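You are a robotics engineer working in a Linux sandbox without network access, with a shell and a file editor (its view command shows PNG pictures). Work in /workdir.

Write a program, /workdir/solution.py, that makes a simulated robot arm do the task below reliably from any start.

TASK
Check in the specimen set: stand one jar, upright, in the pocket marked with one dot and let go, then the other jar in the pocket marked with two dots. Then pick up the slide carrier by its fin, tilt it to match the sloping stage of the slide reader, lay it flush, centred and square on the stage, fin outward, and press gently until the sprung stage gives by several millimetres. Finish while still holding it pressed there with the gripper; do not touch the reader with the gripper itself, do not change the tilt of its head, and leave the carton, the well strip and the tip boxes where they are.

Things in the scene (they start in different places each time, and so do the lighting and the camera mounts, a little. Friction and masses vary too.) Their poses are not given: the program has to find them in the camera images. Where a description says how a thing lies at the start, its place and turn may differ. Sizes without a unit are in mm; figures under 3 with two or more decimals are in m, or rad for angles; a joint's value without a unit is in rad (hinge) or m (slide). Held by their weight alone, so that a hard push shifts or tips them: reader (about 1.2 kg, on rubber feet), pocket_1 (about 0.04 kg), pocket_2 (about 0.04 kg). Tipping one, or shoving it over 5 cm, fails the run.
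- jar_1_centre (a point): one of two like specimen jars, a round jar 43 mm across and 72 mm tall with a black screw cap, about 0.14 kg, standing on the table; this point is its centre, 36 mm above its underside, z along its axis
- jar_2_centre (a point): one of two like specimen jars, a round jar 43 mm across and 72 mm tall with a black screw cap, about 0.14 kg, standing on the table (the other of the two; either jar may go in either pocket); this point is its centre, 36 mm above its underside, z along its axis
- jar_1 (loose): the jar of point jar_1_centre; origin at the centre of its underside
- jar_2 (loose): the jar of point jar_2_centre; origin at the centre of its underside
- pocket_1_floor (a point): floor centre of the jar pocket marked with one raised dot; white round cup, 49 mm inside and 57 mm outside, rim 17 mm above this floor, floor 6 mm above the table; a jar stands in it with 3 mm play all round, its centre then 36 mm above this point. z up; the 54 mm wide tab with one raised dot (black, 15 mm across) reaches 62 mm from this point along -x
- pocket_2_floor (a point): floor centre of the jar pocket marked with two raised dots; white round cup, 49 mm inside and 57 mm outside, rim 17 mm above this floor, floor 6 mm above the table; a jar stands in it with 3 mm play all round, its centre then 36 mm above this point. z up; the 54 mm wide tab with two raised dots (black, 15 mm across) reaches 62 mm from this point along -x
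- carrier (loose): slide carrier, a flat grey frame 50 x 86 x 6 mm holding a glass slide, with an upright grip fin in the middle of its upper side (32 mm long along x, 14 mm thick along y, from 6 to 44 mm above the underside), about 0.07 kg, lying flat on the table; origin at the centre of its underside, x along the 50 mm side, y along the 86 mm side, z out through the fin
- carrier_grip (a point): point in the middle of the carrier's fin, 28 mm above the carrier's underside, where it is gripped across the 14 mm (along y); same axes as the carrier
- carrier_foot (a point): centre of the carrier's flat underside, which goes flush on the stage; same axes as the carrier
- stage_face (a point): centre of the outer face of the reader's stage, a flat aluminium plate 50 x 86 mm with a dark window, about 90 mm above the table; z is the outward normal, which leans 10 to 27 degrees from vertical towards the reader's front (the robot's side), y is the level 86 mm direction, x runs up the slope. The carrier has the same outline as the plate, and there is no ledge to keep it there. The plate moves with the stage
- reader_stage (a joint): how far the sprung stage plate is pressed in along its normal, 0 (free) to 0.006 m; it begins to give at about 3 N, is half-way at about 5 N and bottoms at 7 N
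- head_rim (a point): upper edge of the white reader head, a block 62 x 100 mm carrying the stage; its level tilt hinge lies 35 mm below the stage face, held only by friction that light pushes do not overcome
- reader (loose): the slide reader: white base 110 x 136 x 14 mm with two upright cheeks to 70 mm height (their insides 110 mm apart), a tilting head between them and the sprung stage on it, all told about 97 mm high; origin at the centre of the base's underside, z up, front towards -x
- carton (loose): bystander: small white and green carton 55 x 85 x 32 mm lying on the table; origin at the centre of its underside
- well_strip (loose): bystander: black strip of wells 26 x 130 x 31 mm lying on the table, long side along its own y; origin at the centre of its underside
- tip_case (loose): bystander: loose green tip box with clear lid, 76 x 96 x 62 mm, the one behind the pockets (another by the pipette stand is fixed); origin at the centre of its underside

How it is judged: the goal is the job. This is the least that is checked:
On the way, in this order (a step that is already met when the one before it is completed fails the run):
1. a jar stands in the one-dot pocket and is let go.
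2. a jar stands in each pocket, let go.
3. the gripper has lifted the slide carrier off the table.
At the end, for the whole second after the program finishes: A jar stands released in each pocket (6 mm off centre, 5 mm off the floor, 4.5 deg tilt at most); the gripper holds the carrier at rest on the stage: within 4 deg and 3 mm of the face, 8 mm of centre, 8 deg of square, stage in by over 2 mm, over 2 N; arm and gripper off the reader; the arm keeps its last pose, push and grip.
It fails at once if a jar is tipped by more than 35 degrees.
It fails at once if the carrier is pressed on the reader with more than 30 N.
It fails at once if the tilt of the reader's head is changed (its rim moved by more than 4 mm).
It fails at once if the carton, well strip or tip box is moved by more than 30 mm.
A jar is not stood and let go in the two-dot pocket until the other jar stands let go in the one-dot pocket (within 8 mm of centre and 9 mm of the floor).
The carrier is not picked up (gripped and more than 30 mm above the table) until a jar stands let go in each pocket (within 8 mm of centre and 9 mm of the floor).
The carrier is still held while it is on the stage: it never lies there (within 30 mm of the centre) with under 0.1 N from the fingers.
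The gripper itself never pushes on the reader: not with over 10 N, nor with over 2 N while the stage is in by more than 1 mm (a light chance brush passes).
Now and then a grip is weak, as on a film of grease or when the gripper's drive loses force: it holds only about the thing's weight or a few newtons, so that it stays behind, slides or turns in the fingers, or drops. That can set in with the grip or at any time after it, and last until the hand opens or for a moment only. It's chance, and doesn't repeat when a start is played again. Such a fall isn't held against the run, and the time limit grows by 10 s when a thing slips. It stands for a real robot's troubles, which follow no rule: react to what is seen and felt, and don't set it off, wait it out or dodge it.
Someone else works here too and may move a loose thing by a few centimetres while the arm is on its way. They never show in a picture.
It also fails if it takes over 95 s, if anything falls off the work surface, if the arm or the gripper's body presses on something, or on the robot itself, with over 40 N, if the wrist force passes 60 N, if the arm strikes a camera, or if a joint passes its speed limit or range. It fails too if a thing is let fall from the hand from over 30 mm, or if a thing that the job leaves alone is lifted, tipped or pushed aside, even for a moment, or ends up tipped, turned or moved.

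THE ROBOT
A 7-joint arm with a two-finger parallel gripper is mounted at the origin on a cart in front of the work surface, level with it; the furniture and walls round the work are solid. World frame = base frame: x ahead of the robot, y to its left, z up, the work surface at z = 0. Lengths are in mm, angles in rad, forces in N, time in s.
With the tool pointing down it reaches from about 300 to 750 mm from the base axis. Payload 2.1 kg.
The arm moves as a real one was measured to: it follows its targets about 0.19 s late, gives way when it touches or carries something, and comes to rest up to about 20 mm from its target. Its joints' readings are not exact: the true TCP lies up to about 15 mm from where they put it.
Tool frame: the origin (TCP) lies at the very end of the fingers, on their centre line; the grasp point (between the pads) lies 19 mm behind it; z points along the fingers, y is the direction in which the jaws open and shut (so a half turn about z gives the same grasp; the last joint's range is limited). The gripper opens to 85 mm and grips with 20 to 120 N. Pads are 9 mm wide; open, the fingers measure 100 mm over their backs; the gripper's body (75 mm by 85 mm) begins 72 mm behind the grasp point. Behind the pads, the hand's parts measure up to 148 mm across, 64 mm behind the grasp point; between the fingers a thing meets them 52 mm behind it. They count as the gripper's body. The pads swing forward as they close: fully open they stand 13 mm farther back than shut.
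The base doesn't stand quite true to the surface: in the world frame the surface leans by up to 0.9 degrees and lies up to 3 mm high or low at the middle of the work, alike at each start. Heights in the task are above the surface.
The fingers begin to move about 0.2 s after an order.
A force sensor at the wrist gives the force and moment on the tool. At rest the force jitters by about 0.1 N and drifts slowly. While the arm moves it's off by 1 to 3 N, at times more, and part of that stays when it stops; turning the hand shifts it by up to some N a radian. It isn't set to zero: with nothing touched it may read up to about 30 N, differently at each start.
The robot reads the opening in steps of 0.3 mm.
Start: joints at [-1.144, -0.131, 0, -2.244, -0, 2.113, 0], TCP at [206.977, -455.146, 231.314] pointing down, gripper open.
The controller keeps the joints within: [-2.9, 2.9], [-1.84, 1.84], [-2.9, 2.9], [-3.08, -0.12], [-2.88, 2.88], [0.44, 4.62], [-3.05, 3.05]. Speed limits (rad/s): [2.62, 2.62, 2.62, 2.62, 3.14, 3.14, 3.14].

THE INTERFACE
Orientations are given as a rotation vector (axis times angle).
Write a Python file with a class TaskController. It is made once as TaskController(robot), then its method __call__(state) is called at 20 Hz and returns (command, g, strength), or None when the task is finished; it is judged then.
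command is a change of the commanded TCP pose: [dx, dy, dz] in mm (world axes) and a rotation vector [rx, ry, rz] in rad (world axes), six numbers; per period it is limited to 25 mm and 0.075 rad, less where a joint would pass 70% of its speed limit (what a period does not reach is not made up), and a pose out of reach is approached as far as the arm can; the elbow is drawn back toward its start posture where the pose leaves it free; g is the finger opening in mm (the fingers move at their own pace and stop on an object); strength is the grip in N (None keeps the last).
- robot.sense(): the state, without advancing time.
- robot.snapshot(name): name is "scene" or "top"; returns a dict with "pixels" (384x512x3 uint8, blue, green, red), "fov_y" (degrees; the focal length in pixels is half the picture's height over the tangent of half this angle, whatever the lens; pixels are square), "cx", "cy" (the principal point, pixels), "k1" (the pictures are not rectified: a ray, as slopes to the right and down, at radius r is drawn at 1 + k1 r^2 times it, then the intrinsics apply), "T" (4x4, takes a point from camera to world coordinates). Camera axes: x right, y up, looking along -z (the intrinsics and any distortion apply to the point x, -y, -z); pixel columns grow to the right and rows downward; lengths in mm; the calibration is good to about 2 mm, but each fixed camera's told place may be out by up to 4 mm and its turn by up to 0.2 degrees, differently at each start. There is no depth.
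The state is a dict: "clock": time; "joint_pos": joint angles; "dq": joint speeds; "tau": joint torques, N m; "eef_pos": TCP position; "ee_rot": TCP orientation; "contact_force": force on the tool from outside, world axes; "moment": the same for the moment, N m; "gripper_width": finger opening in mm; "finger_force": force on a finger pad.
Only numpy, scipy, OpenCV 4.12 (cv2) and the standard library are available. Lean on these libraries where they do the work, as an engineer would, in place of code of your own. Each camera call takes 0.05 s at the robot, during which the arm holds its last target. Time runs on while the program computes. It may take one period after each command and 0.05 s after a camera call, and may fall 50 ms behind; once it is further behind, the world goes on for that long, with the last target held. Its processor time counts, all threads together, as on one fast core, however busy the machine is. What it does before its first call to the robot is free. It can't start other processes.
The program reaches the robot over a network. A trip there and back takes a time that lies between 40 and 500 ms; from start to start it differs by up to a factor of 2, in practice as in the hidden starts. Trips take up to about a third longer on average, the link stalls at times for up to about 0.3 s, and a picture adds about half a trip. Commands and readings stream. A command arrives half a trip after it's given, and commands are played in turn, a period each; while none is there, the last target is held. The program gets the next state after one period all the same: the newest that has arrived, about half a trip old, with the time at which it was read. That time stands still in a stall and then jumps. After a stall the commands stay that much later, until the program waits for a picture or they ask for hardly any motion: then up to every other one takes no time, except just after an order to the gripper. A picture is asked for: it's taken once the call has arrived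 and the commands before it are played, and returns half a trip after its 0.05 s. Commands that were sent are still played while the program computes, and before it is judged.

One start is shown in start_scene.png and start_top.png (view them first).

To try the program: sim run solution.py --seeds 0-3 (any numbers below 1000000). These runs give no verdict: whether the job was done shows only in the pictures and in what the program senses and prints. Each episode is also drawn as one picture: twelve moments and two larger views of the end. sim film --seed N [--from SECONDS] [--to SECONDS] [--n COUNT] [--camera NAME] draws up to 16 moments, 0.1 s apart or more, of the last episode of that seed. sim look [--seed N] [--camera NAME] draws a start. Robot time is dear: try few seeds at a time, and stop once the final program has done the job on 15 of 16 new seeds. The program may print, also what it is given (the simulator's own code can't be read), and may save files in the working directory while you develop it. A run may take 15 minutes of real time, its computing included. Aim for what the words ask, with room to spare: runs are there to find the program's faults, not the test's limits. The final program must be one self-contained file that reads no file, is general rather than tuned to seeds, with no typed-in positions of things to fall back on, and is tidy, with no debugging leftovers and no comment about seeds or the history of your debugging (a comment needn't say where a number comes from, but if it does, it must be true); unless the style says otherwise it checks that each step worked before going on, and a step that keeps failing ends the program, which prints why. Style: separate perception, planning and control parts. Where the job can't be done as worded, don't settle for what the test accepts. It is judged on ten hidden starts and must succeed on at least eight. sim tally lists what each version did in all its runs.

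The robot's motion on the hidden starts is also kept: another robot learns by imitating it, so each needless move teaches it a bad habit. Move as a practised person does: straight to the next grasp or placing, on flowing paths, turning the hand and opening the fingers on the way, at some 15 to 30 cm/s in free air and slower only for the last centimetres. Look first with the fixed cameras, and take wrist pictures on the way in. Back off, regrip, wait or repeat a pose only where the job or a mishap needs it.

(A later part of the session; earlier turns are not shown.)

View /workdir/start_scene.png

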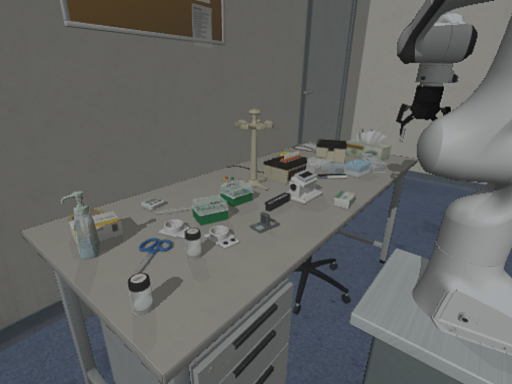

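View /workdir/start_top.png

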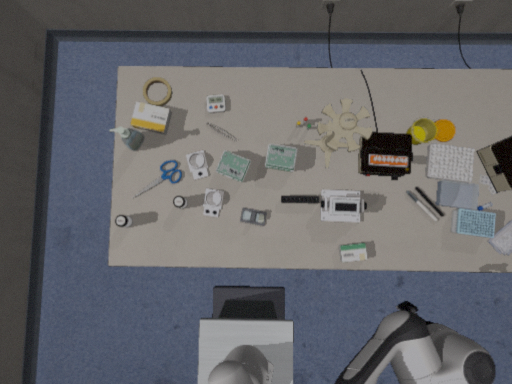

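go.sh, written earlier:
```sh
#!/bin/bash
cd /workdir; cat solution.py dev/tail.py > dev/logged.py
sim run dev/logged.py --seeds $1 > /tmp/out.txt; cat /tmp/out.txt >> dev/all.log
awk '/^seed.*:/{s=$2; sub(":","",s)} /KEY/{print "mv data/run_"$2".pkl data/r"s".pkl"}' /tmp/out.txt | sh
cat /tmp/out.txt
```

```bash
cd /workdir && sed -n 1,560p solution.py
```

```bash
cd /workdir && sed -n 560,1080p solution.py
```

```bash
cd /workdir && sed -n '1080,$p' solution.py
```

```bash
cd /workdir/dev && for f in go.sh tail.py ed.py v.py ov.py pool.py t7.py tk.py; do echo "## $f"; cat $f; done; ls . data ../pics | head -150
```

```text
"""Check in a specimen set: two jars into their pockets, the slide carrier onto the reader.

Perception  fits rendered models of the things and of the hand to the fixed cameras' pictures,
            and keeps cameras, table and arm registered to each other with a Kalman filter.
Planning    chooses grasps and lays out timed, rounded paths.
Control     tracks those paths with the soft arm and carries out the guarded moves.
Job         strings the steps together, checks each of them and recovers from mishaps.

Units are mm, rad, N and s. Poses are in the table frame: the base frame, levelled so that the
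work surface is z = 0.
"""
from collections import Counter, deque, namedtuple
from functools import lru_cache

import cv2
import numpy as np
from scipy.linalg import block_diag
from scipy.ndimage import convolve1d
from scipy.optimize import least_squares
from scipy.spatial.transform import Rotation

cv2.setNumThreads(1)

PERIOD = 0.05
UP = np.array([0.0, 0.0, 1.0])

JAR_RADIUS, JAR_HEIGHT = 21.5, 72.0
POCKET_FLOOR, POCKET_RIM = 6.0, 23.0
FIN_THICKNESS, FIN_TOP = 14.0, 44.0
HINGE_HEIGHT, HINGE_TO_STAGE = 58.0, 35.0


class Mishap(Exception):
    """A step did not work; the message says how."""


class Pose(namedtuple("Pose", "p R")):
    """A rigid transform: position and rotation matrix."""

    def __matmul__(self, other):
        return Pose(self.apply(other.p), self.R @ other.R)

    def apply(self, points):
        return points @ self.R.T + self.p

    def inverse(self):
        return Pose(-self.p @ self.R, self.R.T)

    def shifted(self, offset):
        return Pose(self.p + offset, self.R)

    def moved(self, change):
        return Pose(self.p + change[:3], turn(change[3:]) @ self.R)


def turn(rotvec):
    return cv2.Rodrigues(np.array(rotvec, float))[0]


def rotvec_of(matrix):
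    return Rotation.from_matrix(matrix).as_rotvec()


def difference(pose, other):
    """The shift and the turn that lead from `other` to `pose`."""
    return np.r_[pose.p - other.p, rotvec_of(pose.R @ other.R.T)]


def wrap(angle, period=2 * np.pi):
    return (angle + period / 2) % period - period / 2


# ======================================================================================
# Perception: models
# ======================================================================================
# A model is a list of convex parts, painted in order. A part is (shade number, corners) or
# (shade number, corners, corners of a second outline that clips it).

_ANGLES = np.linspace(0, 2 * np.pi, 24, endpoint=False)
CIRCLE = np.c_[np.cos(_ANGLES), np.sin(_ANGLES), np.zeros(24)]


def span(half):
    return -half, half


def box(xs, ys, zs):
    return np.array([(x, y, z) for x in xs for y in ys for z in zs], float)


def rings(radius, zs, x=0.0, y=0.0):
    return np.vstack([CIRCLE * radius + (x, y, z) for z in zs])


def block(side, top, xs, ys, zs):
    return [(side, box(xs, ys, zs)), (top, box(xs, ys, zs[1:]))]


def placed(parts, pose):
    return [(shade, *map(pose.apply, outlines)) for shade, *outlines in parts]


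def cap_model():
    """The jar's black cap and its label; the clear body shows too little to be of use."""
    return [(0, np.vstack([rings(20, (54.6, 69.8)), rings(18.1, (JAR_HEIGHT,))])),
            (1, rings(18.1, (JAR_HEIGHT,))), (2, rings(14.7, (JAR_HEIGHT,)))]


def pocket_model(dot_ys):
    plates = [((-61.2, 0), span(25.7)), ((-31.8, 30.5), span(31.9))]
    rim, mouth = rings(27.7, (POCKET_RIM,)), rings(24.7, (POCKET_RIM,))
    return ([(0, box(*plate, (2.5, 6.5))) for plate in plates]
            + [(1, box(*plate, (6.5,))) for plate in plates]
            + [(2, rings(7.1, (6.5, 9.5), -47, y)) for y in dot_ys]
            + [(3, np.vstack([rings(28.6, (6.5,)), rim])), (1, rim), (4, mouth),
               (5, mouth, rings(23.6, (7.2,)))])


def carrier_model():
    return (block(0, 1, span(24.5), span(42.8), (0, 6))
            + [(2, box(span(16.7), (s * 12.6, s * 35.4), (6,))) for s in (-1, 1)]
            + [(k, box(span(11.7), (s * 18.9, s * 36.2), (6,))) for k, s in ((3, -1), (4, 1))]
            + block(5, 6, span(15), span(6.4), (6, 43.4)))


def reader_models():
    """The parts behind the head, the head about its hinge, and the parts before it."""
    def knob(s):
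        return [(2, rings(12.7, (s * 64, s * 74.5), 0, HINGE_HEIGHT)[:, [0, 2, 1]])]

    def cheek(s):
        return block(0, 1, span(21.2), (s * 55, s * 64), (14, 70))

    behind = (block(0, 1, span(53), span(66.4), (4, 14)) + knob(-1) + cheek(-1)
              + [(3, box(span(27.3), span(49.5), (14, 45)))])
    head = ([(3, box(span(27), span(49.3), (-15, 10)))]
            + block(3, 4, span(31), span(49.3), (10, 18))
            + [(5, box(span(23.8), span(35), (18, 29)))]
            + block(5, 6, span(25), span(43), (29, HINGE_TO_STAGE))
            + [(7, box(span(13.7), span(34.9), (HINGE_TO_STAGE,)))])
    return behind, head, cheek(1) + knob(1)


def head_pose(tilt):
    return Pose(HINGE_HEIGHT * UP, turn((0, -tilt, 0)))


@lru_cache(maxsize=8)
def hand_model(opening):
    """The dark parts of the gripper and the arm's flange, in the tool frame."""
    def slab(half, *outlines):
        yz = np.vstack(outlines)
        return np.vstack([np.c_[np.full(len(yz), x), yz] for x in span(half)])

    def pin(centre, radius):
        return CIRCLE[::2, :2] * radius + centre

    angle = np.arccos((opening / 2 - 5.7) / 57.5)
    swing = turn(UP * (angle - np.arctan2(44, 37)))[:2, :2]
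    root, drive = np.array([13.2, 60.9]), np.array([30.6, 54.9])
    finger = root + 57.5 * np.array([np.cos(angle), np.sin(angle)])
    knuckle, heel = drive + swing @ (31.3, -3.5), finger + (18.1, -6.4)
    linkage = [
        (1, slab(3.4, pin(drive, 5.1), pin(knuckle, 5.1))),
        (1, slab(3.4, pin(knuckle, 5), pin(knuckle + swing @ (-10, 0), 5),
                 pin(knuckle + swing @ (-8.1, 12.3), 4))),
        (0, np.vstack([slab(19.4, pin(root, 6.1)), slab(11.2, pin(finger, 6.1))])),
        (0, slab(12, pin(knuckle, 6.2), pin(heel, 5.8))),
        (0, slab(6.9, pin(finger, 6.2), pin(heel, 6.2))),
        (0, slab(7.5, finger + [(1, 0), (6.5, 0), (5.3, 37.1), (1, 37.1)]))]
    palm = np.array([(35.8, 33.6), (41.9, 57.8), (36.8, 66.2), (17.9, 90.3)])
    parts = [(shade, corners * (1, s, 1)) for shade, corners in linkage for s in (-1, 1)]
    parts += [(0, slab(8.3, palm, palm * (-1, 1))),
              (0, np.vstack([rings(37.4, (-10.5, 33)), rings(35.1, (35.4,))])),
              (2, rings(29, (-10.5, -22)))]
    return [(shade, corners - 180.6 * UP) for shade, corners in parts]


def hand_outline(opening):
    """All of the hand that can hide something: the gripper, its pale fingers and the wrist."""
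    fingers = [(0, box(span(6), (s * opening / 2, s * (opening / 2 + 8)), (-70, 0)))
               for s in (-1, 1)]
    return hand_model(opening) + fingers + [(0, rings(52, (-200, -380)))]


class Kind:
    """What a thing looks like. Its place on the table is (x, y, yaw, tilt of the head)."""

    def __init__(self, name, parts, shades, yaws, anchor, radius, height, head=(), before=(),
                 outline=None):
        self.name, self.parts, self.head, self.before = name, parts, list(head), list(before)
        self.shades = shades                    # usual brightness, relative to the table's
        self.yaws = np.radians(yaws)            # turns to try in a search
        self.anchor = anchor                    # height at which the pictures place it best
        self.radius, self.height = radius, height
        self.outline = outline or parts         # all of it that can hide something
        self.steps = np.array([1, 1, 0.03 * (len(yaws) > 1), 0.04 * bool(head)])

    @staticmethod
    def pose(place):
        return Pose(np.array([place[0], place[1], 0.0]), turn(UP * place[2]))

    def at(self, place):
        parts = self.parts + placed(self.head, head_pose(place[3])) + self.before
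        return placed(parts, self.pose(place))

    def anchor_at(self, place):
        return np.array([place[0], place[1], self.anchor])


_POCKET_SHADES = (0.55, 1.6, 0.08, 0.55, 0.55, 1.6)
_BEHIND, _HEAD, _BEFORE = reader_models()
JAR = Kind("jar", cap_model(), (0.04, 0.08, 1.4), [0], 66, JAR_RADIUS, JAR_HEIGHT,
           outline=[(0, rings(JAR_RADIUS, (0, JAR_HEIGHT)))])
POCKET_1 = Kind("one-dot pocket", pocket_model([0]), _POCKET_SHADES, range(-40, 41, 8),
                12, 30, POCKET_RIM)
POCKET_2 = Kind("two-dot pocket", pocket_model([-13, 13]), _POCKET_SHADES, range(-40, 41, 8),
                12, 30, POCKET_RIM)
CARRIER = Kind("carrier", carrier_model(), (0.2, 0.5, 0.9, 1.1, 1.1, 0.2, 0.5),
               range(-90, 90, 10), 12, 20, FIN_TOP)
READER = Kind("reader", _BEHIND, (0.55, 1.6, 0.05, 0.55, 1.5, 0.35, 1.35, 0.08),
              range(-36, 37, 6), 65, 75, 105, _HEAD, _BEFORE)
POCKETS = POCKET_1, POCKET_2
USUAL_TILT = np.radians(18.5)
HAND_SHADES = (0.03, 0.08, 0.8)
HAND_MIDDLE = -100 * UP


# ======================================================================================
# Perception: cameras and pictures
# ======================================================================================

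class Camera:
    BLUR = {"scene": 0.5, "top": 0.62}

    def __init__(self, name, shot):
        matrix = np.asarray(shot["T"], float)
        self.name, self.blur = name, self.BLUR[name]
        self.told = self.pose = Pose(matrix[:3, 3], matrix[:3, :3])
        self.size = np.array(shot["pixels"].shape[1::-1])
        self.focal = self.size[1] / 2 / np.tan(np.radians(shot["fov_y"]) / 2)
        self.centre, self.k1 = np.array([shot["cx"], shot["cy"]]), shot["k1"]

    def project(self, points):
        local = (points - self.pose.p) @ self.pose.R
        slope = local[..., :2] / local[..., 2:] * (-1, 1)
        return self.centre + self.focal * slope * (1 + self.k1 * (slope**2).sum(-1, keepdims=True))

    def point_at(self, pixel, height):
        """Where the rays through the pixels reach the given height."""
        slope = (pixel - self.centre) / self.focal
        slope = slope / (1 + self.k1 * (slope**2).sum(-1, keepdims=True))
        ray = (slope * (1, -1)) @ self.pose.R.T[:2] - self.pose.R[:, 2]
        return self.pose.p + ray * (height - self.pose.p[2]) / ray[..., 2:]

    def window(self, parts, margin):
        pixels = self.project(np.vstack([part[1] for part in parts]))
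        low = np.clip(np.floor(pixels.min(0)) - margin, 0, self.size - 4).astype(int)
        high = np.clip(np.ceil(pixels.max(0)) + margin + 1, low + 4, self.size).astype(int)
        return np.s_[low[1]:high[1], low[0]:high[0]]

    def render(self, parts, window, fine=4):
        """The share of each pixel of the window that each shade covers."""
        rows, cols = window
        size = cols.stop - cols.start, rows.stop - rows.start
        canvas = np.zeros((size[1] * fine, size[0] * fine), np.uint8)
        pixels = self.project(np.vstack([outline for part in parts for outline in part[1:]]))
        pixels = (pixels - (cols.start, rows.start) + 0.5) * fine - 0.5
        sixteenths = np.rint(pixels * 16).astype(np.int32)
        start = 0
        for shade, *outlines in parts:
            hulls = []
            for outline in outlines:
                hulls.append(cv2.convexHull(sixteenths[start:start + len(outline)]))
                start += len(outline)
            hull = hulls[0]
            if len(hulls) > 1:
                area, common = cv2.intersectConvexConvex(*(np.float32(h / 16) for h in hulls))
                if not 0 < area < canvas.size:
                    continue
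                hull = np.int32(common * 16)
            x, y, w, h = cv2.boundingRect(hull)
            hull -= 6 * np.sign(hull - np.int32((x + w // 2, y + h // 2)))  # filling adds a border
            cv2.fillConvexPoly(canvas, hull, shade + 1, cv2.LINE_8, 4)
        layers = [cv2.resize(cv2.compare(canvas, shade + 1, cv2.CMP_EQ), size,
                             interpolation=cv2.INTER_AREA)
                  for shade in range(max(part[0] for part in parts) + 1)]
        cover = cv2.GaussianBlur(cv2.merge(layers).astype(np.float32) / 255, (5, 5), self.blur)
        return np.atleast_3d(cover)


def widened(window, reach):
    """A window grown by `reach` pixels, and the shift of its first corner."""
    rows, cols = window
    top, left = max(rows.start - reach, 0), max(cols.start - reach, 0)
    return (np.s_[top:rows.stop + reach, left:cols.stop + reach],
            np.array([left - cols.start, top - rows.start]))


def edge_field(brightness):
    """Edge directions, of about unit length wherever there is a clear edge in any light."""
    log = np.log(brightness + np.float32(0.12))
    dx, dy = (cv2.Sobel(log, cv2.CV_32F, *order, scale=1 / 8) for order in ((1, 0), (0, 1)))
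    length = np.sqrt(dx * dx + dy * dy + np.float32(0.1**2))
    return cv2.merge([dx / length, dy / length])


Fit = namedtuple("Fit", "x information colours")


class Picture:
    """A picture in linear light, scaled so that the table's brightness is 1."""
    LINEAR = (np.arange(256, dtype=np.float32) / 255)**2.2
    HUE_AXES = np.float32([[0.71, 0, -0.71], [-0.41, 0.82, -0.41]])
    OUTLIER, NOISE = 0.18, 0.3
    BLACK, PALE_WEIGHT = 0.2, 0.15              # shadows mislead on pale parts, not on black ones

    def __init__(self, camera, shot, table):
        self.camera = camera
        linear = cv2.LUT(np.ascontiguousarray(shot["pixels"]), self.LINEAR)
        cols, rows = np.clip(camera.project(table), 0, camera.size - 1).astype(int).T
        samples = linear[rows, cols]
        lit = samples[:, 1] > 0.7 * np.percentile(samples[:, 1], 70)
        self.colour = linear / np.median(samples[lit], axis=0)
        grey = cv2.cvtColor(self.colour, cv2.COLOR_BGR2GRAY)
        self.edges = edge_field(grey)
        self.hue = cv2.transform(self.colour, self.HUE_AXES) / (grey[..., None] + 0.05)
        surround = cv2.morphologyEx(grey, cv2.MORPH_CLOSE, np.ones((13, 13)))
        self.blackness = (1 - (grey + 0.01) / (surround + 0.01)) * cv2.dilate(
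            np.uint8(grey < np.minimum(0.3 * surround, 0.24)), np.ones((3, 3)))
        self.clear = np.ones(linear.shape[:2], np.float32)

    def hide(self, *models):
        """From now on disregard the pixels that these models cover, and no others."""
        self.clear[:] = 1
        for parts in models:
            window = self.camera.window(parts, 3)
            cover = self.camera.render([(0, part[1]) for part in parts], window, fine=1)
            self.clear[window] *= cv2.dilate(cover, np.ones((3, 3))) < 0.05

    def search(self, parts, shades, reach):
        """Edge agreement (1 at best) of the model for every shift of up to `reach` pixels.

        Returns the scores and the shift that belongs to the first of them."""
        window = self.camera.window(parts, 2)
        template = edge_field(1 + self.camera.render(parts, window, 2) @ (np.float32(shades) - 1))
        area, origin = widened(window, reach)
        clear, energy = self.clear[area], (template**2).sum(2)
        agreed = cv2.matchTemplate(self.edges[area] * clear[..., None], template, cv2.TM_CCORR)
        whole = energy.sum() + 1e-6
        seen = whole if clear.all() else cv2.matchTemplate(clear, energy, cv2.TM_CCORR)
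        return agreed / np.maximum(0.8 * seen + 0.2 * whole, 0.45 * whole), origin

    def best_shift(self, parts, shades, reach):
        scores, origin = self.search(parts, shades, reach)
        _, score, _, peak = cv2.minMaxLoc(scores)
        return score, origin + peak

    def share_in_view(self, parts):
        window = self.camera.window(parts, 1)
        cover = self.camera.render(parts, window, fine=1).sum(2)
        return (cover * self.clear[window]).sum() / (cover.sum() + 1e-6)

    def brightness_at(self, points):
        """The strongest colour channel where these points appear."""
        pixels = np.float32(self.camera.project(points.reshape(1, -1, 3)))
        colours = cv2.remap(self.colour, pixels, None, cv2.INTER_LINEAR)
        return colours.max(2).reshape(points.shape[:-1])

    def hue_of(self, parts):
        window = self.camera.window(parts, 1)
        inside = self.camera.render(parts, window, fine=1).sum(2) * self.clear[window] > 0.95
        return np.median(self.hue[window][inside], axis=0) if inside.any() else np.zeros(2)

    def _explain(self, window, cover, used):
        """Fit a colour to each shade; the background is carried in from around the outline."""
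        image, total = self.colour[window], cover.sum(2)
        outside = (total < 0.03) * self.clear[window] + np.float32(1e-6)
        behind = (cv2.GaussianBlur(image * outside[..., None], (0, 0), 1.6)[used]
                  / cv2.GaussianBlur(outside, (0, 0), 1.6)[used][:, None])
        shares, own = cover[used], image[used] - (1 - total[used])[:, None] * behind
        weight = np.ones(len(shares), np.float32)
        ridge = 0.05 * np.eye(shares.shape[1], dtype=np.float32)
        for _ in range(3):
            weighted = shares.T * weight
            colours = np.linalg.solve(weighted @ shares + ridge, weighted @ own + 0.05)
            residual = own - shares @ colours
            weight = 1 / (1 + np.einsum("ij,ij->i", residual, residual) / (3 * self.OUTLIER**2))
        black = cover @ (colours.mean(1) < self.BLACK).astype(np.float32)
        weight *= np.where(cv2.dilate(black, np.ones((3, 3)))[used] > 0.3, 1, self.PALE_WEIGHT)
        return behind, colours, residual.ravel(), np.repeat(weight, 3) / self.NOISE**2

    def fit(self, model, start, steps, prior=None):
        """Robust Gauss-Newton fit of model(x) to the pixels; a step of 0 fixes that parameter.

        `prior` is the information held about `start`. Returns x, the picture's information
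        about it, and the colour of each shade."""
        x = np.array(start, float)
        basis = np.diag(steps)[np.flatnonzero(steps)]
        if prior is None:
            prior = np.zeros((len(x), len(x)))
        stiffness = basis @ prior @ basis.T + 0.02 * np.eye(len(basis))
        for _ in range(4):
            window = self.camera.window(model(x), 5)
            fine = 4 if window[0].stop - window[0].start < 70 else 3

            def cover_at(values):
                return self.camera.render(model(values), window, fine)

            cover = cover_at(x)
            used = (cover.sum(2) > 0.004) & (self.clear[window] > 0)
            changes = np.array([(cover_at(x + d) - cover_at(x - d))[used] / 2 for d in basis])
            jacobian, travel = None, 0
            for _ in range(5):
                behind, colours, residual, weight = self._explain(window, cover, used)
                if jacobian is None:
                    jacobian = changes @ colours - changes.sum(2, keepdims=True) * behind
                    jacobian = jacobian.reshape(len(basis), -1)
                weighted = jacobian * weight
                normal = weighted @ jacobian.T
                pull = 1.3 * weighted @ residual - basis @ prior @ (x - start)
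                step = np.linalg.solve(normal + stiffness, pull)
                x += step @ basis
                travel += step
                if step @ normal @ step < 0.05:
                    break
                cover = cover_at(x)
            if np.abs(travel).max() < 0.8:
                break
        unit = np.linalg.pinv(basis)
        return Fit(x, unit @ normal @ unit.T, np.clip(colours, 0.02, 3))


class ShadowFree:
    """Matches a thing by two cues that shadows leave alone: the outline within which the
    picture has the thing's hue rather than the table's, and the thing's black marks."""

    def __init__(self, picture, kind, hue):
        self.picture, self.kind, self.hue = picture, kind, np.float32(hue)
        self.shades = np.float32(kind.shades)
        self.is_black = np.float32(self.shades < 0.1)

    def _cues(self, area):
        """Per pixel: its share of the thing's hue, the weight of that, and its blackness."""
        hue, black = self.picture.hue[area], self.picture.blackness[area]
        strength = np.linalg.norm(self.hue) + 1e-6
        share = np.clip(hue @ self.hue / strength**2, -0.3, 1.3)
        foreign = np.linalg.norm(cv2.blur(hue - share[..., None] * self.hue, (3, 3)), axis=2)
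        weight = (1 - black) / (1 + (foreign / (0.03 + 0.3 * strength))**4)
        return share, np.float32(weight * strength / np.hypot(strength, 0.02)), black

    def _expected(self, place, window, fine):
        cover = self.picture.camera.render(self.kind.at(place), window, fine)
        total, light = cover.sum(2), cover @ np.maximum(self.shades, 0.5)
        return light / (light + 1 - total), 0.9 * cover @ self.is_black

    def search(self, place, reach):
        """Agreement (1 at best) for every shift of up to `reach` pixels, like Picture.search."""
        window = self.picture.camera.window(self.kind.at(place), 4)
        inside, marks = self._expected(place, window, 2)
        around = cv2.dilate(inside, np.ones((7, 7))) - inside
        halo = cv2.dilate(marks, np.ones((5, 5))) - marks
        area, origin = widened(window, reach)
        share, weight, black = self._cues(area)
        clear = self.picture.clear[area]

        def mean(cue, trust, mask):
            seen = cv2.matchTemplate(trust, mask, cv2.TM_CCORR)
            return (cv2.matchTemplate(np.float32((cue - 0.5) * trust), mask, cv2.TM_CCORR)
                    / np.maximum(seen, 0.5 * mask.sum() + 1e-6))

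        outline = mean(share, weight * clear, inside) - mean(share, weight * clear, around)
        return (outline + mean(black, clear, marks) - mean(black, clear, halo)) / 1.3, origin

    def fit(self, place):
        window = self.picture.camera.window(self.kind.at(place), 5)
        share, weight, black = self._cues(window)
        clear = self.picture.clear[window]
        basis = np.diag([1.5, 1.5, 0.04, 0])[:3]

        def residual(change):
            inside, marks = self._expected(place + change @ basis, window, 4)
            return np.r_[(inside - share) * weight * clear, (marks - black) * clear].ravel()

        def jacobian(change):
            return np.transpose([residual(change + d) - residual(change - d) for d in np.eye(3)]) / 2

        best = least_squares(residual, np.zeros(3), jacobian, x_scale=3, ftol=1e-3, max_nfev=10)
        return place + best.x @ basis


# ======================================================================================
# Perception: registration of cameras, arm and table
# ======================================================================================

LINKS = ((0, 333, 0), (0, 0, -1), (0, 316, 1), (82.5, 0, 1), (-82.5, 384, -1), (0, 0, 1),
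         (88, 0, 1))                            # modified DH: a, d, sine of the twist
TOOL_LENGTH = 298.426


def forward_kinematics(joints):
    """The TCP's pose in the base frame, and each joint's axis and origin."""
    frame, axes, origins = Pose(np.zeros(3), np.eye(3)), [], []
    for (a, d, twist), angle in zip(LINKS, joints):
        lean = turn((twist * np.pi / 2, 0, 0))
        frame = frame @ Pose(lean @ (a, 0, d), lean @ turn(UP * angle))
        axes.append(frame.R[:, 2])
        origins.append(frame.p)
    return frame.shifted(TOOL_LENGTH * axes[-1]), np.array(axes), np.array(origins)


def carry_twist(lever):
    """Takes a small shift and turn about one point to the same about a point `lever` away."""
    matrix = np.eye(6)
    matrix[:3, 3:] = np.cross(lever, np.eye(3))
    return matrix


class Registration:
    """Kalman filter over the mounting errors of both cameras and the base, and joint offsets."""
    MOUNTS = {"scene": np.s_[0:6], "top": np.s_[6:12], "base": np.s_[12:18]}
    JOINTS = np.s_[18:25]
    PIVOT = np.array([500.0, 0.0, 0.0])
    # Starting values, measured for this arm and table; every run refines them.
    BASE_ERROR = np.array([0, 0, 0.1, -0.0053, -0.0122, 0])
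    BASE_SPREAD = np.array([0.1, 0.1, 0.5, 0.001, 0.001, 0.0002])
    JOINT_ERROR = np.radians([0.4, 0.28, -0.48, -0.22, 1.55, -0.68, 0.33])
    JOINT_SPREAD = np.radians([0.1, 0.06, 0.1, 0.06, 0.2, 0.2, 0.3])
    CAMERA_SPREAD = np.array([2.5, 2.5, 2.5, 0.002, 0.002, 0.002])

    def __init__(self, cameras):
        self.cameras = cameras
        self.mean = np.r_[np.tile(self.BASE_ERROR, 3), self.JOINT_ERROR]
        self.cov = block_diag(np.tile(np.diag(self.BASE_SPREAD**2), (3, 3)),
                              np.diag(self.JOINT_SPREAD**2))
        for name, camera in cameras.items():
            root = carry_twist(self.PIVOT - camera.told.p) * self.CAMERA_SPREAD
            self.cov[self.MOUNTS[name], self.MOUNTS[name]] += root @ root.T
        self._apply()

    def _mount(self, name):
        error = self.mean[self.MOUNTS[name]]
        rotation = turn(error[3:])
        return Pose(self.PIVOT + error[:3] - rotation @ self.PIVOT, rotation)

    def _apply(self):
        self.base = self._mount("base")
        for name, camera in self.cameras.items():
            camera.pose = self._mount(name) @ camera.told

    def hand(self, joints):
        return self.base @ forward_kinematics(joints + self.mean[self.JOINTS])[0]

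    def hand_sensitivity(self, joints):
        """How the errors move the hand's middle away from where the scene camera expects it."""
        tcp, axes, origins = forward_kinematics(joints)
        middle = tcp.apply(HAND_MIDDLE)
        rows = np.zeros((6, len(self.mean)))
        rows[:, self.MOUNTS["base"]] = carry_twist(middle - self.PIVOT)
        rows[:, self.MOUNTS["scene"]] = -rows[:, self.MOUNTS["base"]]
```

```text
        rows[:, self.MOUNTS["scene"]] = -rows[:, self.MOUNTS["base"]]
        rows[:, self.JOINTS] = np.c_[np.cross(axes, middle - origins), axes].T
        return rows

    def pair_sensitivity(self, point):
        """How the errors move a point seen from the top away from the same seen from the side."""
        rows = np.zeros((2, len(self.mean)))
        for name, sign in (("scene", 1), ("top", -1)):
            ray = point - self.cameras[name].pose.p
            level = np.c_[np.eye(2), -ray[:2] / ray[2]]
            rows[:, self.MOUNTS[name]] = sign * level @ carry_twist(point - self.PIVOT)[:3]
        return rows

    def distrust_joints(self):
        """Allow for joint offsets far from the starting values."""
        self.cov[self.JOINTS, self.JOINTS] += np.diag((6 * self.JOINT_SPREAD)**2)

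    def update(self, rows, surprise, noise):
        """Take in a measurement, unless it is too unlikely. True if it was taken."""
        expected = rows @ self.cov @ rows.T + noise
        if surprise @ np.linalg.solve(expected, surprise) > 16 + 2 * len(surprise):
            return False
        gain = np.linalg.solve(expected, rows @ self.cov).T
        self.mean = self.mean + gain @ surprise
        self.cov = self.cov - gain @ rows @ self.cov
        self._apply()
        return True


# ======================================================================================
# Perception: the things on the table
# ======================================================================================

class Thing:
    """A thing on the table. It is remembered by its pixels, so that its place follows the
    registration as that improves."""
    WEIGHT = {"scene": 2, "top": 1}

    def __init__(self, kind):
        self.kind, self.sightings = kind, {}
        self.shades = np.array(kind.shades)     # as the scene camera sees it in this light
        self.hue = np.zeros(2)

    def record(self, camera, place):
        self.sightings[camera] = camera.project(self.kind.anchor_at(place)), place[2:]

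    def place_from(self, camera):
        pixel, angles = self.sightings[camera]
        return np.r_[camera.point_at(pixel, self.kind.anchor)[:2], angles]

    @property
    def place(self):
        return np.average([self.place_from(camera) for camera in self.sightings], axis=0,
                          weights=[self.WEIGHT[camera.name] for camera in self.sightings])

    @property
    def pose(self):
        return self.kind.pose(self.place)


def apart(a, b):
    return np.hypot(a[0] - b[0], a[1] - b[1])


def shifted_place(camera, kind, place, shift):
    pixel = camera.project(kind.anchor_at(place)) + shift
    return np.r_[camera.point_at(pixel, kind.anchor)[:2], place[2:]]


class Perception:
    WORK_X, WORK_Y = (290, 790), (-520, 500)    # the part of the table within reach
    WORK_AREA = box(np.linspace(340, 740, 20), np.linspace(-400, 440, 30), (0,))
    FOUND = 0.5                                 # least edge agreement that counts as a find
    PICTURE_AGE = 0.08                          # relative to the state that arrives with it
    MOVED = 5.0                                 # least change of place that counts as a move

    def __init__(self, robot):
        self.robot = robot
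        shots = {name: robot.snapshot(name) for name in ("top", "scene")}
        self.cameras = {name: Camera(name, shot) for name, shot in shots.items()}
        self.registration = Registration(self.cameras)
        self.top, self.scene = (Picture(self.cameras[name], shot, self.WORK_AREA)
                                for name, shot in shots.items())
        self.first_scene = self.scene
        self.tip_boxes = self._find_tip_boxes(shots["top"]["pixels"])
        self.jars, self.pockets, self.carrier, self.reader = [], [], None, None
        self.filled = {}                        # pocket: the jar that stands in it
        self.held = None
        self.hand_registered = False
        self.hand = None                        # the hand's pose in the scene picture
        self.in_front = []                      # outlines of the hand and its load in it

    def survey(self):
        """Find everything in the first two pictures."""
        for _ in range(2):
            self.jars.append(self.find(JAR))
        self.reader = self.find(READER)
        for kind in (POCKET_2, POCKET_1):
            self.pockets.insert(0, self.find(kind))
        for pocket in self.pockets:
            if not pocket.hue.any():
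                pocket.hue = self.reader.hue
        self.carrier = self.find(CARRIER)

    def things(self):
        return [thing for thing in (*self.jars, *self.pockets, self.carrier, self.reader)
                if thing and thing is not self.held]

    def fill(self, pocket, jar):
        self.jars.remove(jar)
        self.filled[pocket], self.held = jar, None

    def standing(self, but=None):
        """(kind, pose) of everything known to be on the table."""
        return ([(thing.kind, thing.pose) for thing in self.things() if thing is not but]
                + [(JAR, pocket.pose.shifted(POCKET_FLOOR * UP))
                   for pocket in self.filled if pocket is not but])

    def _take(self, name):
        return Picture(self.cameras[name], self.robot.snapshot(name), self.WORK_AREA)

    def _find_tip_boxes(self, pixels):
        """Points on the lids of the green boxes."""
        _, green, red = cv2.split(cv2.blur(pixels.astype(np.float32), (5, 5)))
        lids = cv2.morphologyEx(np.uint8(green > 1.06 * red), cv2.MORPH_OPEN, np.ones((9, 9)))
        rows, cols = np.nonzero(lids[::3, ::3])
        points = self.top.camera.point_at(3.0 * np.c_[cols, rows], 62)
        return points[(np.abs(points[:, :2] - (680, 0)) < (230, 380)).all(1)]

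    def _hide_for(self, place, but=None):
        """Hide from the scene picture whatever stands before this place."""
        eye = self.scene.camera.pose.p
        self.scene.hide(*self.in_front, *(
            placed(kind.outline, pose) for kind, pose in self.standing(but)
            if kind in (JAR, CARRIER) and apart(pose.p, eye) < apart(place, eye) - 15))

    def _candidates(self, search, camera, kind, near, yaws, taken):
        """The best (score, place) matches around a place, best first and well apart."""
        found = []
        for yaw in yaws:
            start = np.r_[near[:2], yaw, near[3]]
            scores, origin = search(start)
            for _ in range(4):
                _, score, _, peak = cv2.minMaxLoc(scores)
                cv2.circle(scores, peak, 6, 0, -1)
                found.append((score, shifted_place(camera, kind, start, origin + peak)))
        kept = []
        for score, place in sorted(found, key=lambda match: -match[0]):
            if (self.WORK_X[0] < place[0] < self.WORK_X[1]
                    and self.WORK_Y[0] < place[1] < self.WORK_Y[1]
                    and all(apart(place, pose.p) > other.radius + 15 for other, pose in taken)
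                    and all(apart(place, other) > 15 for _, other in kept)):
                kept.append((score, place))
        return kept[:3]

    def _dots_agree(self, kind, place):
        """For a pocket: whether the top picture is dark just where this one has its dots."""
        if kind not in POCKETS:
            return True
        spots = kind.pose(place).apply(box((-47,), (-13, 0, 13), (9,)))
        left, middle, right = self.top.brightness_at(spots)
        return middle < min(left, right) if kind is POCKET_1 else middle > max(left, right)

    def find(self, kind, least=0.35, but=None):
        """Search the top picture for a thing not yet known; the scene picture has a vote.

        A thing that is seen in both also registers the two cameras to each other."""
        matches, votes, taken = [], [], self.standing(but)
        for y in (-250, 250):
            near = np.array([np.mean(self.WORK_X), y, 0, USUAL_TILT])
            matches += self._candidates(lambda at: self.top.search(kind.at(at), kind.shades, 78),
                                        self.top.camera, kind, near, kind.yaws, taken)
        for _, place in sorted(matches, key=lambda match: -match[0])[:4]:
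            score, shift = self.top.best_shift(kind.at(place), kind.shades, 2)
            place = shifted_place(self.top.camera, kind, place, shift)
            self._hide_for(place, but)
            second, _ = self.scene.best_shift(kind.at(place), kind.shades, self._doubt(place))
            votes.append(((3 * score + 2 * second) / 5, place))
        for vote, place in sorted(votes, key=lambda match: -match[0]):
            if vote > least and self._dots_agree(kind, place):
                self._hide_for(place, but)
                return self._enter(kind, self._refine(self.top, kind, place)[0])
        raise Mishap(f"the {kind.name} is nowhere to be seen standing")

    @staticmethod
    def _refine(picture, kind, place, prior=None):
        """The exact place of a thing, its shades, and the edge agreement that they give."""
        if kind in POCKETS:
            hue = picture.hue_of(kind.at(place))
            place = ShadowFree(picture, kind, hue).fit(place)
        fit = picture.fit(kind.at, place, kind.steps, prior)
        shades = fit.colours.mean(1)**0.75 * np.array(kind.shades)**0.25
        clarity, _ = picture.best_shift(kind.at(fit.x), shades, 0)
        if kind not in POCKETS:
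            return fit.x, shades, clarity
        doubts = np.array([0.5 + 0.02 / (np.linalg.norm(hue) + 1e-3),
                           0.5 + 6 * max(0, 0.92 - clarity)])
        return np.average([place, fit.x], axis=0, weights=doubts**-2), shades, clarity

    def _doubt(self, place):
        """By how many pixels the scene picture may differ from the top one about a place."""
        point = np.r_[place[:2], 0]
        rows, camera = self.registration.pair_sensitivity(point), self.scene.camera
        spread = np.sqrt(np.trace(rows @ self.registration.cov @ rows.T))
        return int(1.5 + 1.5 * spread * camera.focal / np.linalg.norm(point - camera.pose.p))

    def _enter(self, kind, place):
        thing = Thing(kind)
        thing.record(self.top.camera, place)
        if self.scene.share_in_view(kind.at(place)) < 0.6:
            return thing
        camera, start = self.scene.camera, place
        if self._doubt(place) > 2:
            _, shift = self.scene.best_shift(kind.at(place), kind.shades, self._doubt(place))
            start = shifted_place(camera, kind, place, shift)
        spread = [10, 10, 0.004, 0.025] if kind is READER else [10, 10, 0.03, 1]
        seen, shades, clarity = self._refine(self.scene, kind, start,
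                                             np.diag(np.array(spread)**-2.0))
        thing.hue = self.scene.hue_of(kind.at(seen))
        thing.record(camera, seen)
        rows = self.registration.pair_sensitivity(kind.anchor_at(place))
        noise = np.eye(2) * (0.7 + 2 * max(0, 0.85 - clarity))**2
        if self.registration.update(rows, (place - seen)[:2], noise):
            thing.shades = shades
        else:
            del thing.sightings[camera]
        return thing

    def look(self, load=None):
        """Take a scene picture and register the hand on it."""
        self.scene = self._take("scene")
        state = self.robot.sense()
        joints = np.array(state["joint_pos"]) - self.PICTURE_AGE * np.array(state["dq"])
        opening = round(state["gripper_width"], 1)
        hand = self.registration.hand(joints)
        self.in_front = [placed(load.kind.outline, hand @ load.in_hand)] if load else []
        self._hide_for(hand.p)
        self._register_hand(joints, np.array(state["dq"]), opening)
        self.hand = self.registration.hand(joints)
        self.in_front = [placed(hand_outline(opening), self.hand)]

    def find_anywhere(self, thing):
        """Take a new top picture and search all of it for a thing that has gone missing."""
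        self.top = self._take("top")
        least = 0.58 if thing.kind in (JAR, CARRIER) else 0.35
        thing.sightings = self.find(thing.kind, least, but=thing).sightings

    def in_view(self, thing):
        self._hide_for(thing.place, but=thing)
        return self.scene.share_in_view(thing.kind.at(thing.place)) > 0.7

    def _register_hand(self, joints, speeds, opening):
        registration, camera = self.registration, self.scene.camera
        hand = registration.hand(joints)
        middle = hand.apply(HAND_MIDDLE)

        def model(error):
            rotation = turn(error[3:]) @ hand.R
            return placed(hand_model(opening),
                          Pose(middle + error[:3] - rotation @ HAND_MIDDLE, rotation))

        score, shift = self.scene.best_shift(model(np.zeros(6)), HAND_SHADES, 12)
        if score < 0.7 * self.FOUND:
            return
        depth = (camera.pose.p - middle) @ camera.pose.R[:, 2]
        start = np.r_[camera.pose.R[:, :2] @ (shift * (1, -1)) * depth / camera.focal, 0, 0, 0]
        rows = registration.hand_sensitivity(joints)
        prior = np.diag(np.array([8, 8, 8, 0.01, 0.01, 0.01])**-2.0)
        fit = self.scene.fit(model, start, (1.5, 1.5, 1.5, 0.02, 0.02, 0.03), prior)
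        smear = rows[:, registration.JOINTS] @ speeds * PERIOD
        ray = middle - camera.pose.p            # distance shows in the hand's width, if broadside
        ray = np.r_[ray, 0, 0, 0] * (0.002 + 0.012 * (ray @ hand.R[:, 1])**2 / (ray @ ray))
        noise = (2 * np.linalg.inv(fit.information + prior) + np.outer(smear, smear)
                 + np.outer(ray, ray) + np.diag(np.array([0.35, 0.35, 0.35, 0.006, 0.006, 0.01])**2))
        taken = registration.update(rows, fit.x, noise)
        if not taken and not self.hand_registered and score > 1.2 * self.FOUND:
            registration.distrust_joints()
            taken = registration.update(rows, fit.x, noise)
        self.hand_registered |= taken

    def find_again(self, thing, dropped_at=None):
        """Look for a thing in the scene picture, around where it was. True if it is seen."""
        kind, old, camera = thing.kind, thing.place, self.scene.camera
        near, distance, yaws = old, 70, old[2] + np.radians(range(-24, 25, 8))
        if dropped_at is not None:
            near, distance, yaws = np.r_[dropped_at[:2], old[2:]], 130, kind.yaws
        reach = int(distance * camera.focal / np.linalg.norm(kind.anchor_at(near) - camera.pose.p))
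        self._hide_for(near, but=thing)
        pale = ShadowFree(self.scene, kind, thing.hue) if kind in (*POCKETS, READER) else None

        def search(place, pixels=reach):
            if pale:
                return pale.search(place, pixels)
            return self.scene.search(kind.at(place), thing.shades, pixels)

        stayed = search(old, 0)[0].max()
        if pale and stayed > 0.8 and camera in thing.sightings:
            return True
        matches = self._candidates(search, camera, kind, near, [0] if kind is JAR else yaws,
                                   self.standing(but=thing))
        score, place = next((m for m in matches if apart(m[1], near) < distance), (0, old))
        if score < stayed + 0.08:
            score, place = stayed, old
        if score < 0.7 * self.FOUND:
            return False
        place = pale.fit(place) if pale else self.scene.fit(kind.at, place, kind.steps).x
        moved = apart(place, old) > self.MOVED or abs(place[2] - old[2]) > 0.1
        if search(place, 0)[0].max() < self.FOUND * (1.3 if pale else 1) * (1.05 if moved else 0.7):
            return False
        if moved or dropped_at is not None:
            thing.sightings.clear()
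            thing.record(camera, place)
        elif self.scene.share_in_view(kind.at(place)) > 0.7:
            if not pale or camera not in thing.sightings:
                thing.record(camera, place)
        return True

    def _cap_contrast(self, pose, drops):
        """How clearly a black band shows above something paler, for a jar that is lower than
        `pose` by each of the `drops`; 1 at best."""
        eye = pose.inverse().apply(self.scene.camera.pose.p)
        angles = bearing((0, 0), eye) + np.linspace(-0.6, 0.6, 7)
        arc = 20 * np.c_[np.cos(angles), np.sin(angles), np.zeros(7)]

        def darkness(heights):
            levels = np.subtract.outer(heights, drops).T
            points = pose.apply(arc + levels[..., None, None] * UP)
            return np.clip(1.5 - self.scene.brightness_at(points) / 0.25, 0, 1).mean((1, 2))

        return darkness(np.arange(56, 68, 2.0)) - darkness(np.arange(46, 54, 2.0))

    def jar_stands_in(self, pocket):
        """Whether the scene picture shows a jar in the pocket; None if it can't tell."""
        pose = pocket.pose.shifted(POCKET_FLOOR * UP)
        cap = placed(JAR.parts, pose)
        self._hide_for(pose.p, but=pocket)
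        if self.scene.share_in_view(cap) < 0.9:
            return None
        return bool(self.scene.best_shift(cap, JAR.shades, 2)[0] > self.FOUND
                    or self._cap_contrast(pose, np.arange(-3.0, 4)).max() > 0.6)

    def find_in_hand(self, load):
        """The load's pose in the tool frame if it is seen to have slipped, or else None."""
        self._hide_for(self.hand.p)
        slipped = (self._jar_slip if load.kind is JAR else self._carrier_slip)(load)
        self.in_front.append(placed(load.kind.outline, self.hand @ (slipped or load.in_hand)))
        return slipped

    def _jar_slip(self, load):
        drops = np.arange(-24.0, 36)
        contrast = self._cap_contrast(self.hand @ load.in_hand, drops)
        contrast[load.in_hand.p[2] + drops < 20] = 0
        best = contrast.argmax()
        if contrast[best] < max(0.5, contrast[np.abs(drops) <= 2].max() + 0.15):
            return None
        slipped = load.in_hand.shifted(drops[best] * UP)
        in_view = self.scene.share_in_view(placed(JAR.parts, self.hand @ slipped)) > 0.4
        return slipped if in_view else None

    def _carrier_slip(self, load):
        """Try slides and turns between the pads against the background of the first picture."""
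        camera, in_hand, pads = self.scene.camera, load.in_hand, -15 * UP
        window = camera.window(placed(CARRIER.parts, self.hand @ in_hand), 10)
        image, behind = self.scene.colour[window], self.first_scene.colour[window]
        clear, shades = self.scene.clear[window], np.float32(load.thing.shades)
        tint = 1 + np.float32(load.thing.hue) @ Picture.HUE_AXES

        def slipped(slide, angle):
            rotation = turn((0, np.radians(angle), 0))
            return Pose(pads - rotation @ pads + slide * UP, rotation) @ in_hand

        @lru_cache(maxsize=None)
        def misfit(slide, angle):
            cover = camera.render(placed(CARRIER.parts, self.hand @ slipped(slide, angle)), window, 2)
            own = image - (1 - cover.sum(2, keepdims=True)) * behind
            lit = cover @ shades
            grey = np.clip(own.mean(2), 0.3 * lit, 1.3 * lit)
            error = ((own - grey[..., None] * tint)**2).mean(2) / (0.04 + 0.1 * image.mean(2))**2
            return (clear * error / (1 + error)).sum()

        best = min(((s, a) for s in range(0, 25, 6) for a in range(-24, 25, 12)),
                   key=lambda slip: misfit(*slip))
        for step in (3, 1.5, 0.75):
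            best = min(((best[0] + i * step, best[1] + j * 2 * step)
                        for i in (0, -1, 1) for j in (0, -1, 1)), key=lambda slip: misfit(*slip))
        size = camera.render(placed(CARRIER.parts, self.hand @ in_hand), window, 1).sum()
        unmoved = min(misfit(s, a) for s in (0, 2) for a in (-3, 0, 3))
        self.dbg = best, (unmoved - misfit(*best)) / size, [(misfit(*k) - unmoved) / size for k in ((0,12),(0,-12),(6,0))]
        return slipped(*best) if unmoved - misfit(*best) > 0.06 * size else None


# ======================================================================================
# Planning
# ======================================================================================

CRUISE, LIFT, APPROACH, CREEP = 270.0, 190.0, 90.0, 14.0        # speeds
TURN_RATE = 1.1

# Opening on the way in, TCP heights for looking and for gripping, the thing's width and weight.
Grasp = namedtuple("Grasp", "opening hover height width weight")
GRASPS = {JAR: Grasp(68, 96, 35, 40, 1.4), CARRIER: Grasp(42, 70, 12, FIN_THICKNESS, 0.7)}
GRIP_FORCE = 50.0
JAR_HOVER = 46.0                                # a carried jar's underside above the table
STAGE_HOVER = 38.0                              # the carrier's underside above the stage
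FLIP = np.diag([1.0, -1.0, -1.0])


def pointing_down(position, yaw):
    return Pose(np.array(position, float), turn(UP * yaw) @ FLIP)


def yaw_of(pose):
    return np.arctan2(pose.R[1, 0], pose.R[0, 0])


def bearing(start, end):
    return np.arctan2(end[1] - start[1], end[0] - start[0])


def nearest_on_segment(point, start, end):
    """The point of the segment that is nearest in plan."""
    way = (end - start)[:2]
    share = np.clip((point - start)[:2] @ way / (way @ way + 1e-9), 0, 1)
    return start + share * (end - start)


def timed_path(start, legs, rounding):
    """One pose per period along (pose, speed) legs, with corners and speed changes smoothed
    over `rounding` seconds."""
    knots = np.array([np.r_[pose.p, rotvec_of(pose.R @ start.R.T)]
                      for pose in (start, *(leg[0] for leg in legs))])
    times = np.cumsum([0] + [
        max(np.linalg.norm(change[:3]) / speed, np.linalg.norm(change[3:]) / TURN_RATE, 1e-3)
        for change, (_, speed) in zip(np.diff(knots, axis=0), legs)])
    radius = round(rounding / 2 / PERIOD) - 1
    clock = np.arange(1 - radius, np.ceil(times[-1] / PERIOD) + radius + 1) * PERIOD
    samples = np.column_stack([np.interp(clock, times, column) for column in knots.T])
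    kernel = np.hanning(2 * radius + 3)
    samples = convolve1d(samples, kernel / kernel.sum(), axis=0, mode="nearest")
    return [Pose(sample[:3], turn(sample[3:]) @ start.R) for sample in samples]


class Planner:
    INNER_REACH = 350.0
    HEADROOM, ELBOW_ROOM = 20.0, 40.0

    def __init__(self, perception):
        self.seen = perception

    def next_jar(self, hand):
        """The jar that makes the shorter round and leaves the one-dot pocket in sight."""
        if len(self.seen.jars) == 1:
            return self.seen.jars[0]
        one, two = (pocket.pose.p for pocket in self.seen.pockets)
        eye = self.seen.scene.camera.pose.p
        sight = one + (eye - one) * 170 / apart(eye, one)

        def cost(jar):
            first, second = jar.pose.p, next(o for o in self.seen.jars if o is not jar).pose.p
            hides = apart(second, nearest_on_segment(second, one, sight)) < 45
            stops = hand.p, first, one, second, two
            return sum(map(apart, stops, stops[1:])) + 300 * hides

        return min(self.seen.jars, key=cost)

    def _jar_yaw(self, target, liked):
        """The hand's turn nearest to `liked` that leaves the fingers room around a jar."""
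        centre = target.pose.p
        tall = [(pose.p, kind.radius) for kind, pose in self.seen.standing(but=target)
                if kind.height > POCKET_RIM] + [(point, 5) for point in self.seen.tip_boxes]
        points, radii = (np.array(column) for column in zip(*tall))

        def cost(yaw):
            across = 46 * np.array([-np.sin(yaw), np.cos(yaw), 0])
            room = min((np.linalg.norm((points - centre + s * across)[:, :2], axis=1) - radii).min()
                       for s in (-1, 1))
            return abs(yaw - liked) + 0.15 * max(0, 20 - room)

        return min(liked + np.radians(np.arange(-60, 91, 5)), key=cost)

    def grasp(self, thing, hand, hovering):
        """The hand's pose for gripping a thing."""
        place = thing.place
        if thing.kind is JAR:                   # jaws across the line of sight: the jar shows
            facing = bearing(self.seen.scene.camera.pose.p, place)
            yaw = self._jar_yaw(thing, yaw_of(hand) if hovering else facing)
        else:
            now, final = yaw_of(hand), self.seen.reader.place[2]
            yaw = now + wrap(place[2] - now, np.pi)
            if not hovering:
                yaw = min(yaw, yaw + np.pi, key=lambda a: abs(a - now) + abs(a - final))
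        return pointing_down((*place[:2], GRASPS[thing.kind].height), yaw)

    def jar_in_pocket(self, pocket, hand, in_hand):
        """The hand's pose when the jar stands upright in the pocket."""
        rotation = pointing_down((0, 0, 0), self._jar_yaw(pocket, yaw_of(hand))).R
        rotation = turn(np.cross(rotation @ in_hand.R[:, 2], UP)) @ rotation
        return Pose(pocket.pose.p + POCKET_FLOOR * UP - rotation @ in_hand.p, rotation)

    def stage(self):
        reader = self.seen.reader
        return reader.pose @ head_pose(reader.place[3]) @ Pose(HINGE_TO_STAGE * UP, np.eye(3))

    def transit(self, start, goal, target=None, hanging=0.0, girth=45.0, rise=0.0):
        """Legs up, across and down to `goal`, over whatever stands near the way.

        The load reaches `hanging` below the TCP and `girth` around it; the hand first goes
        straight up to at least the height `rise`."""
        tops = [(pose.p, kind.radius, pose.p[2] + kind.height)
                for kind, pose in self.seen.standing(but=target)]
        tops += [(point, 0, point[2]) for point in self.seen.tip_boxes]
        height = goal.p[2] + min(8, 0.1 * apart(start.p, goal.p))
        for point, radius, top in tops:
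            passing = nearest_on_segment(point, start.p, goal.p)
            margin = min(12 + min(apart(passing, start.p), apart(passing, goal.p)), self.ELBOW_ROOM)
            if apart(point, passing) < radius + girth + margin:
                height = max(height, top + hanging + self.HEADROOM)
        legs, leave = [], start.p
        if max(rise, height - 10) > start.p[2]:
            leave = np.r_[start.p[:2], max(rise, height)]
            legs.append((Pose(leave, start.R), LIFT))
```

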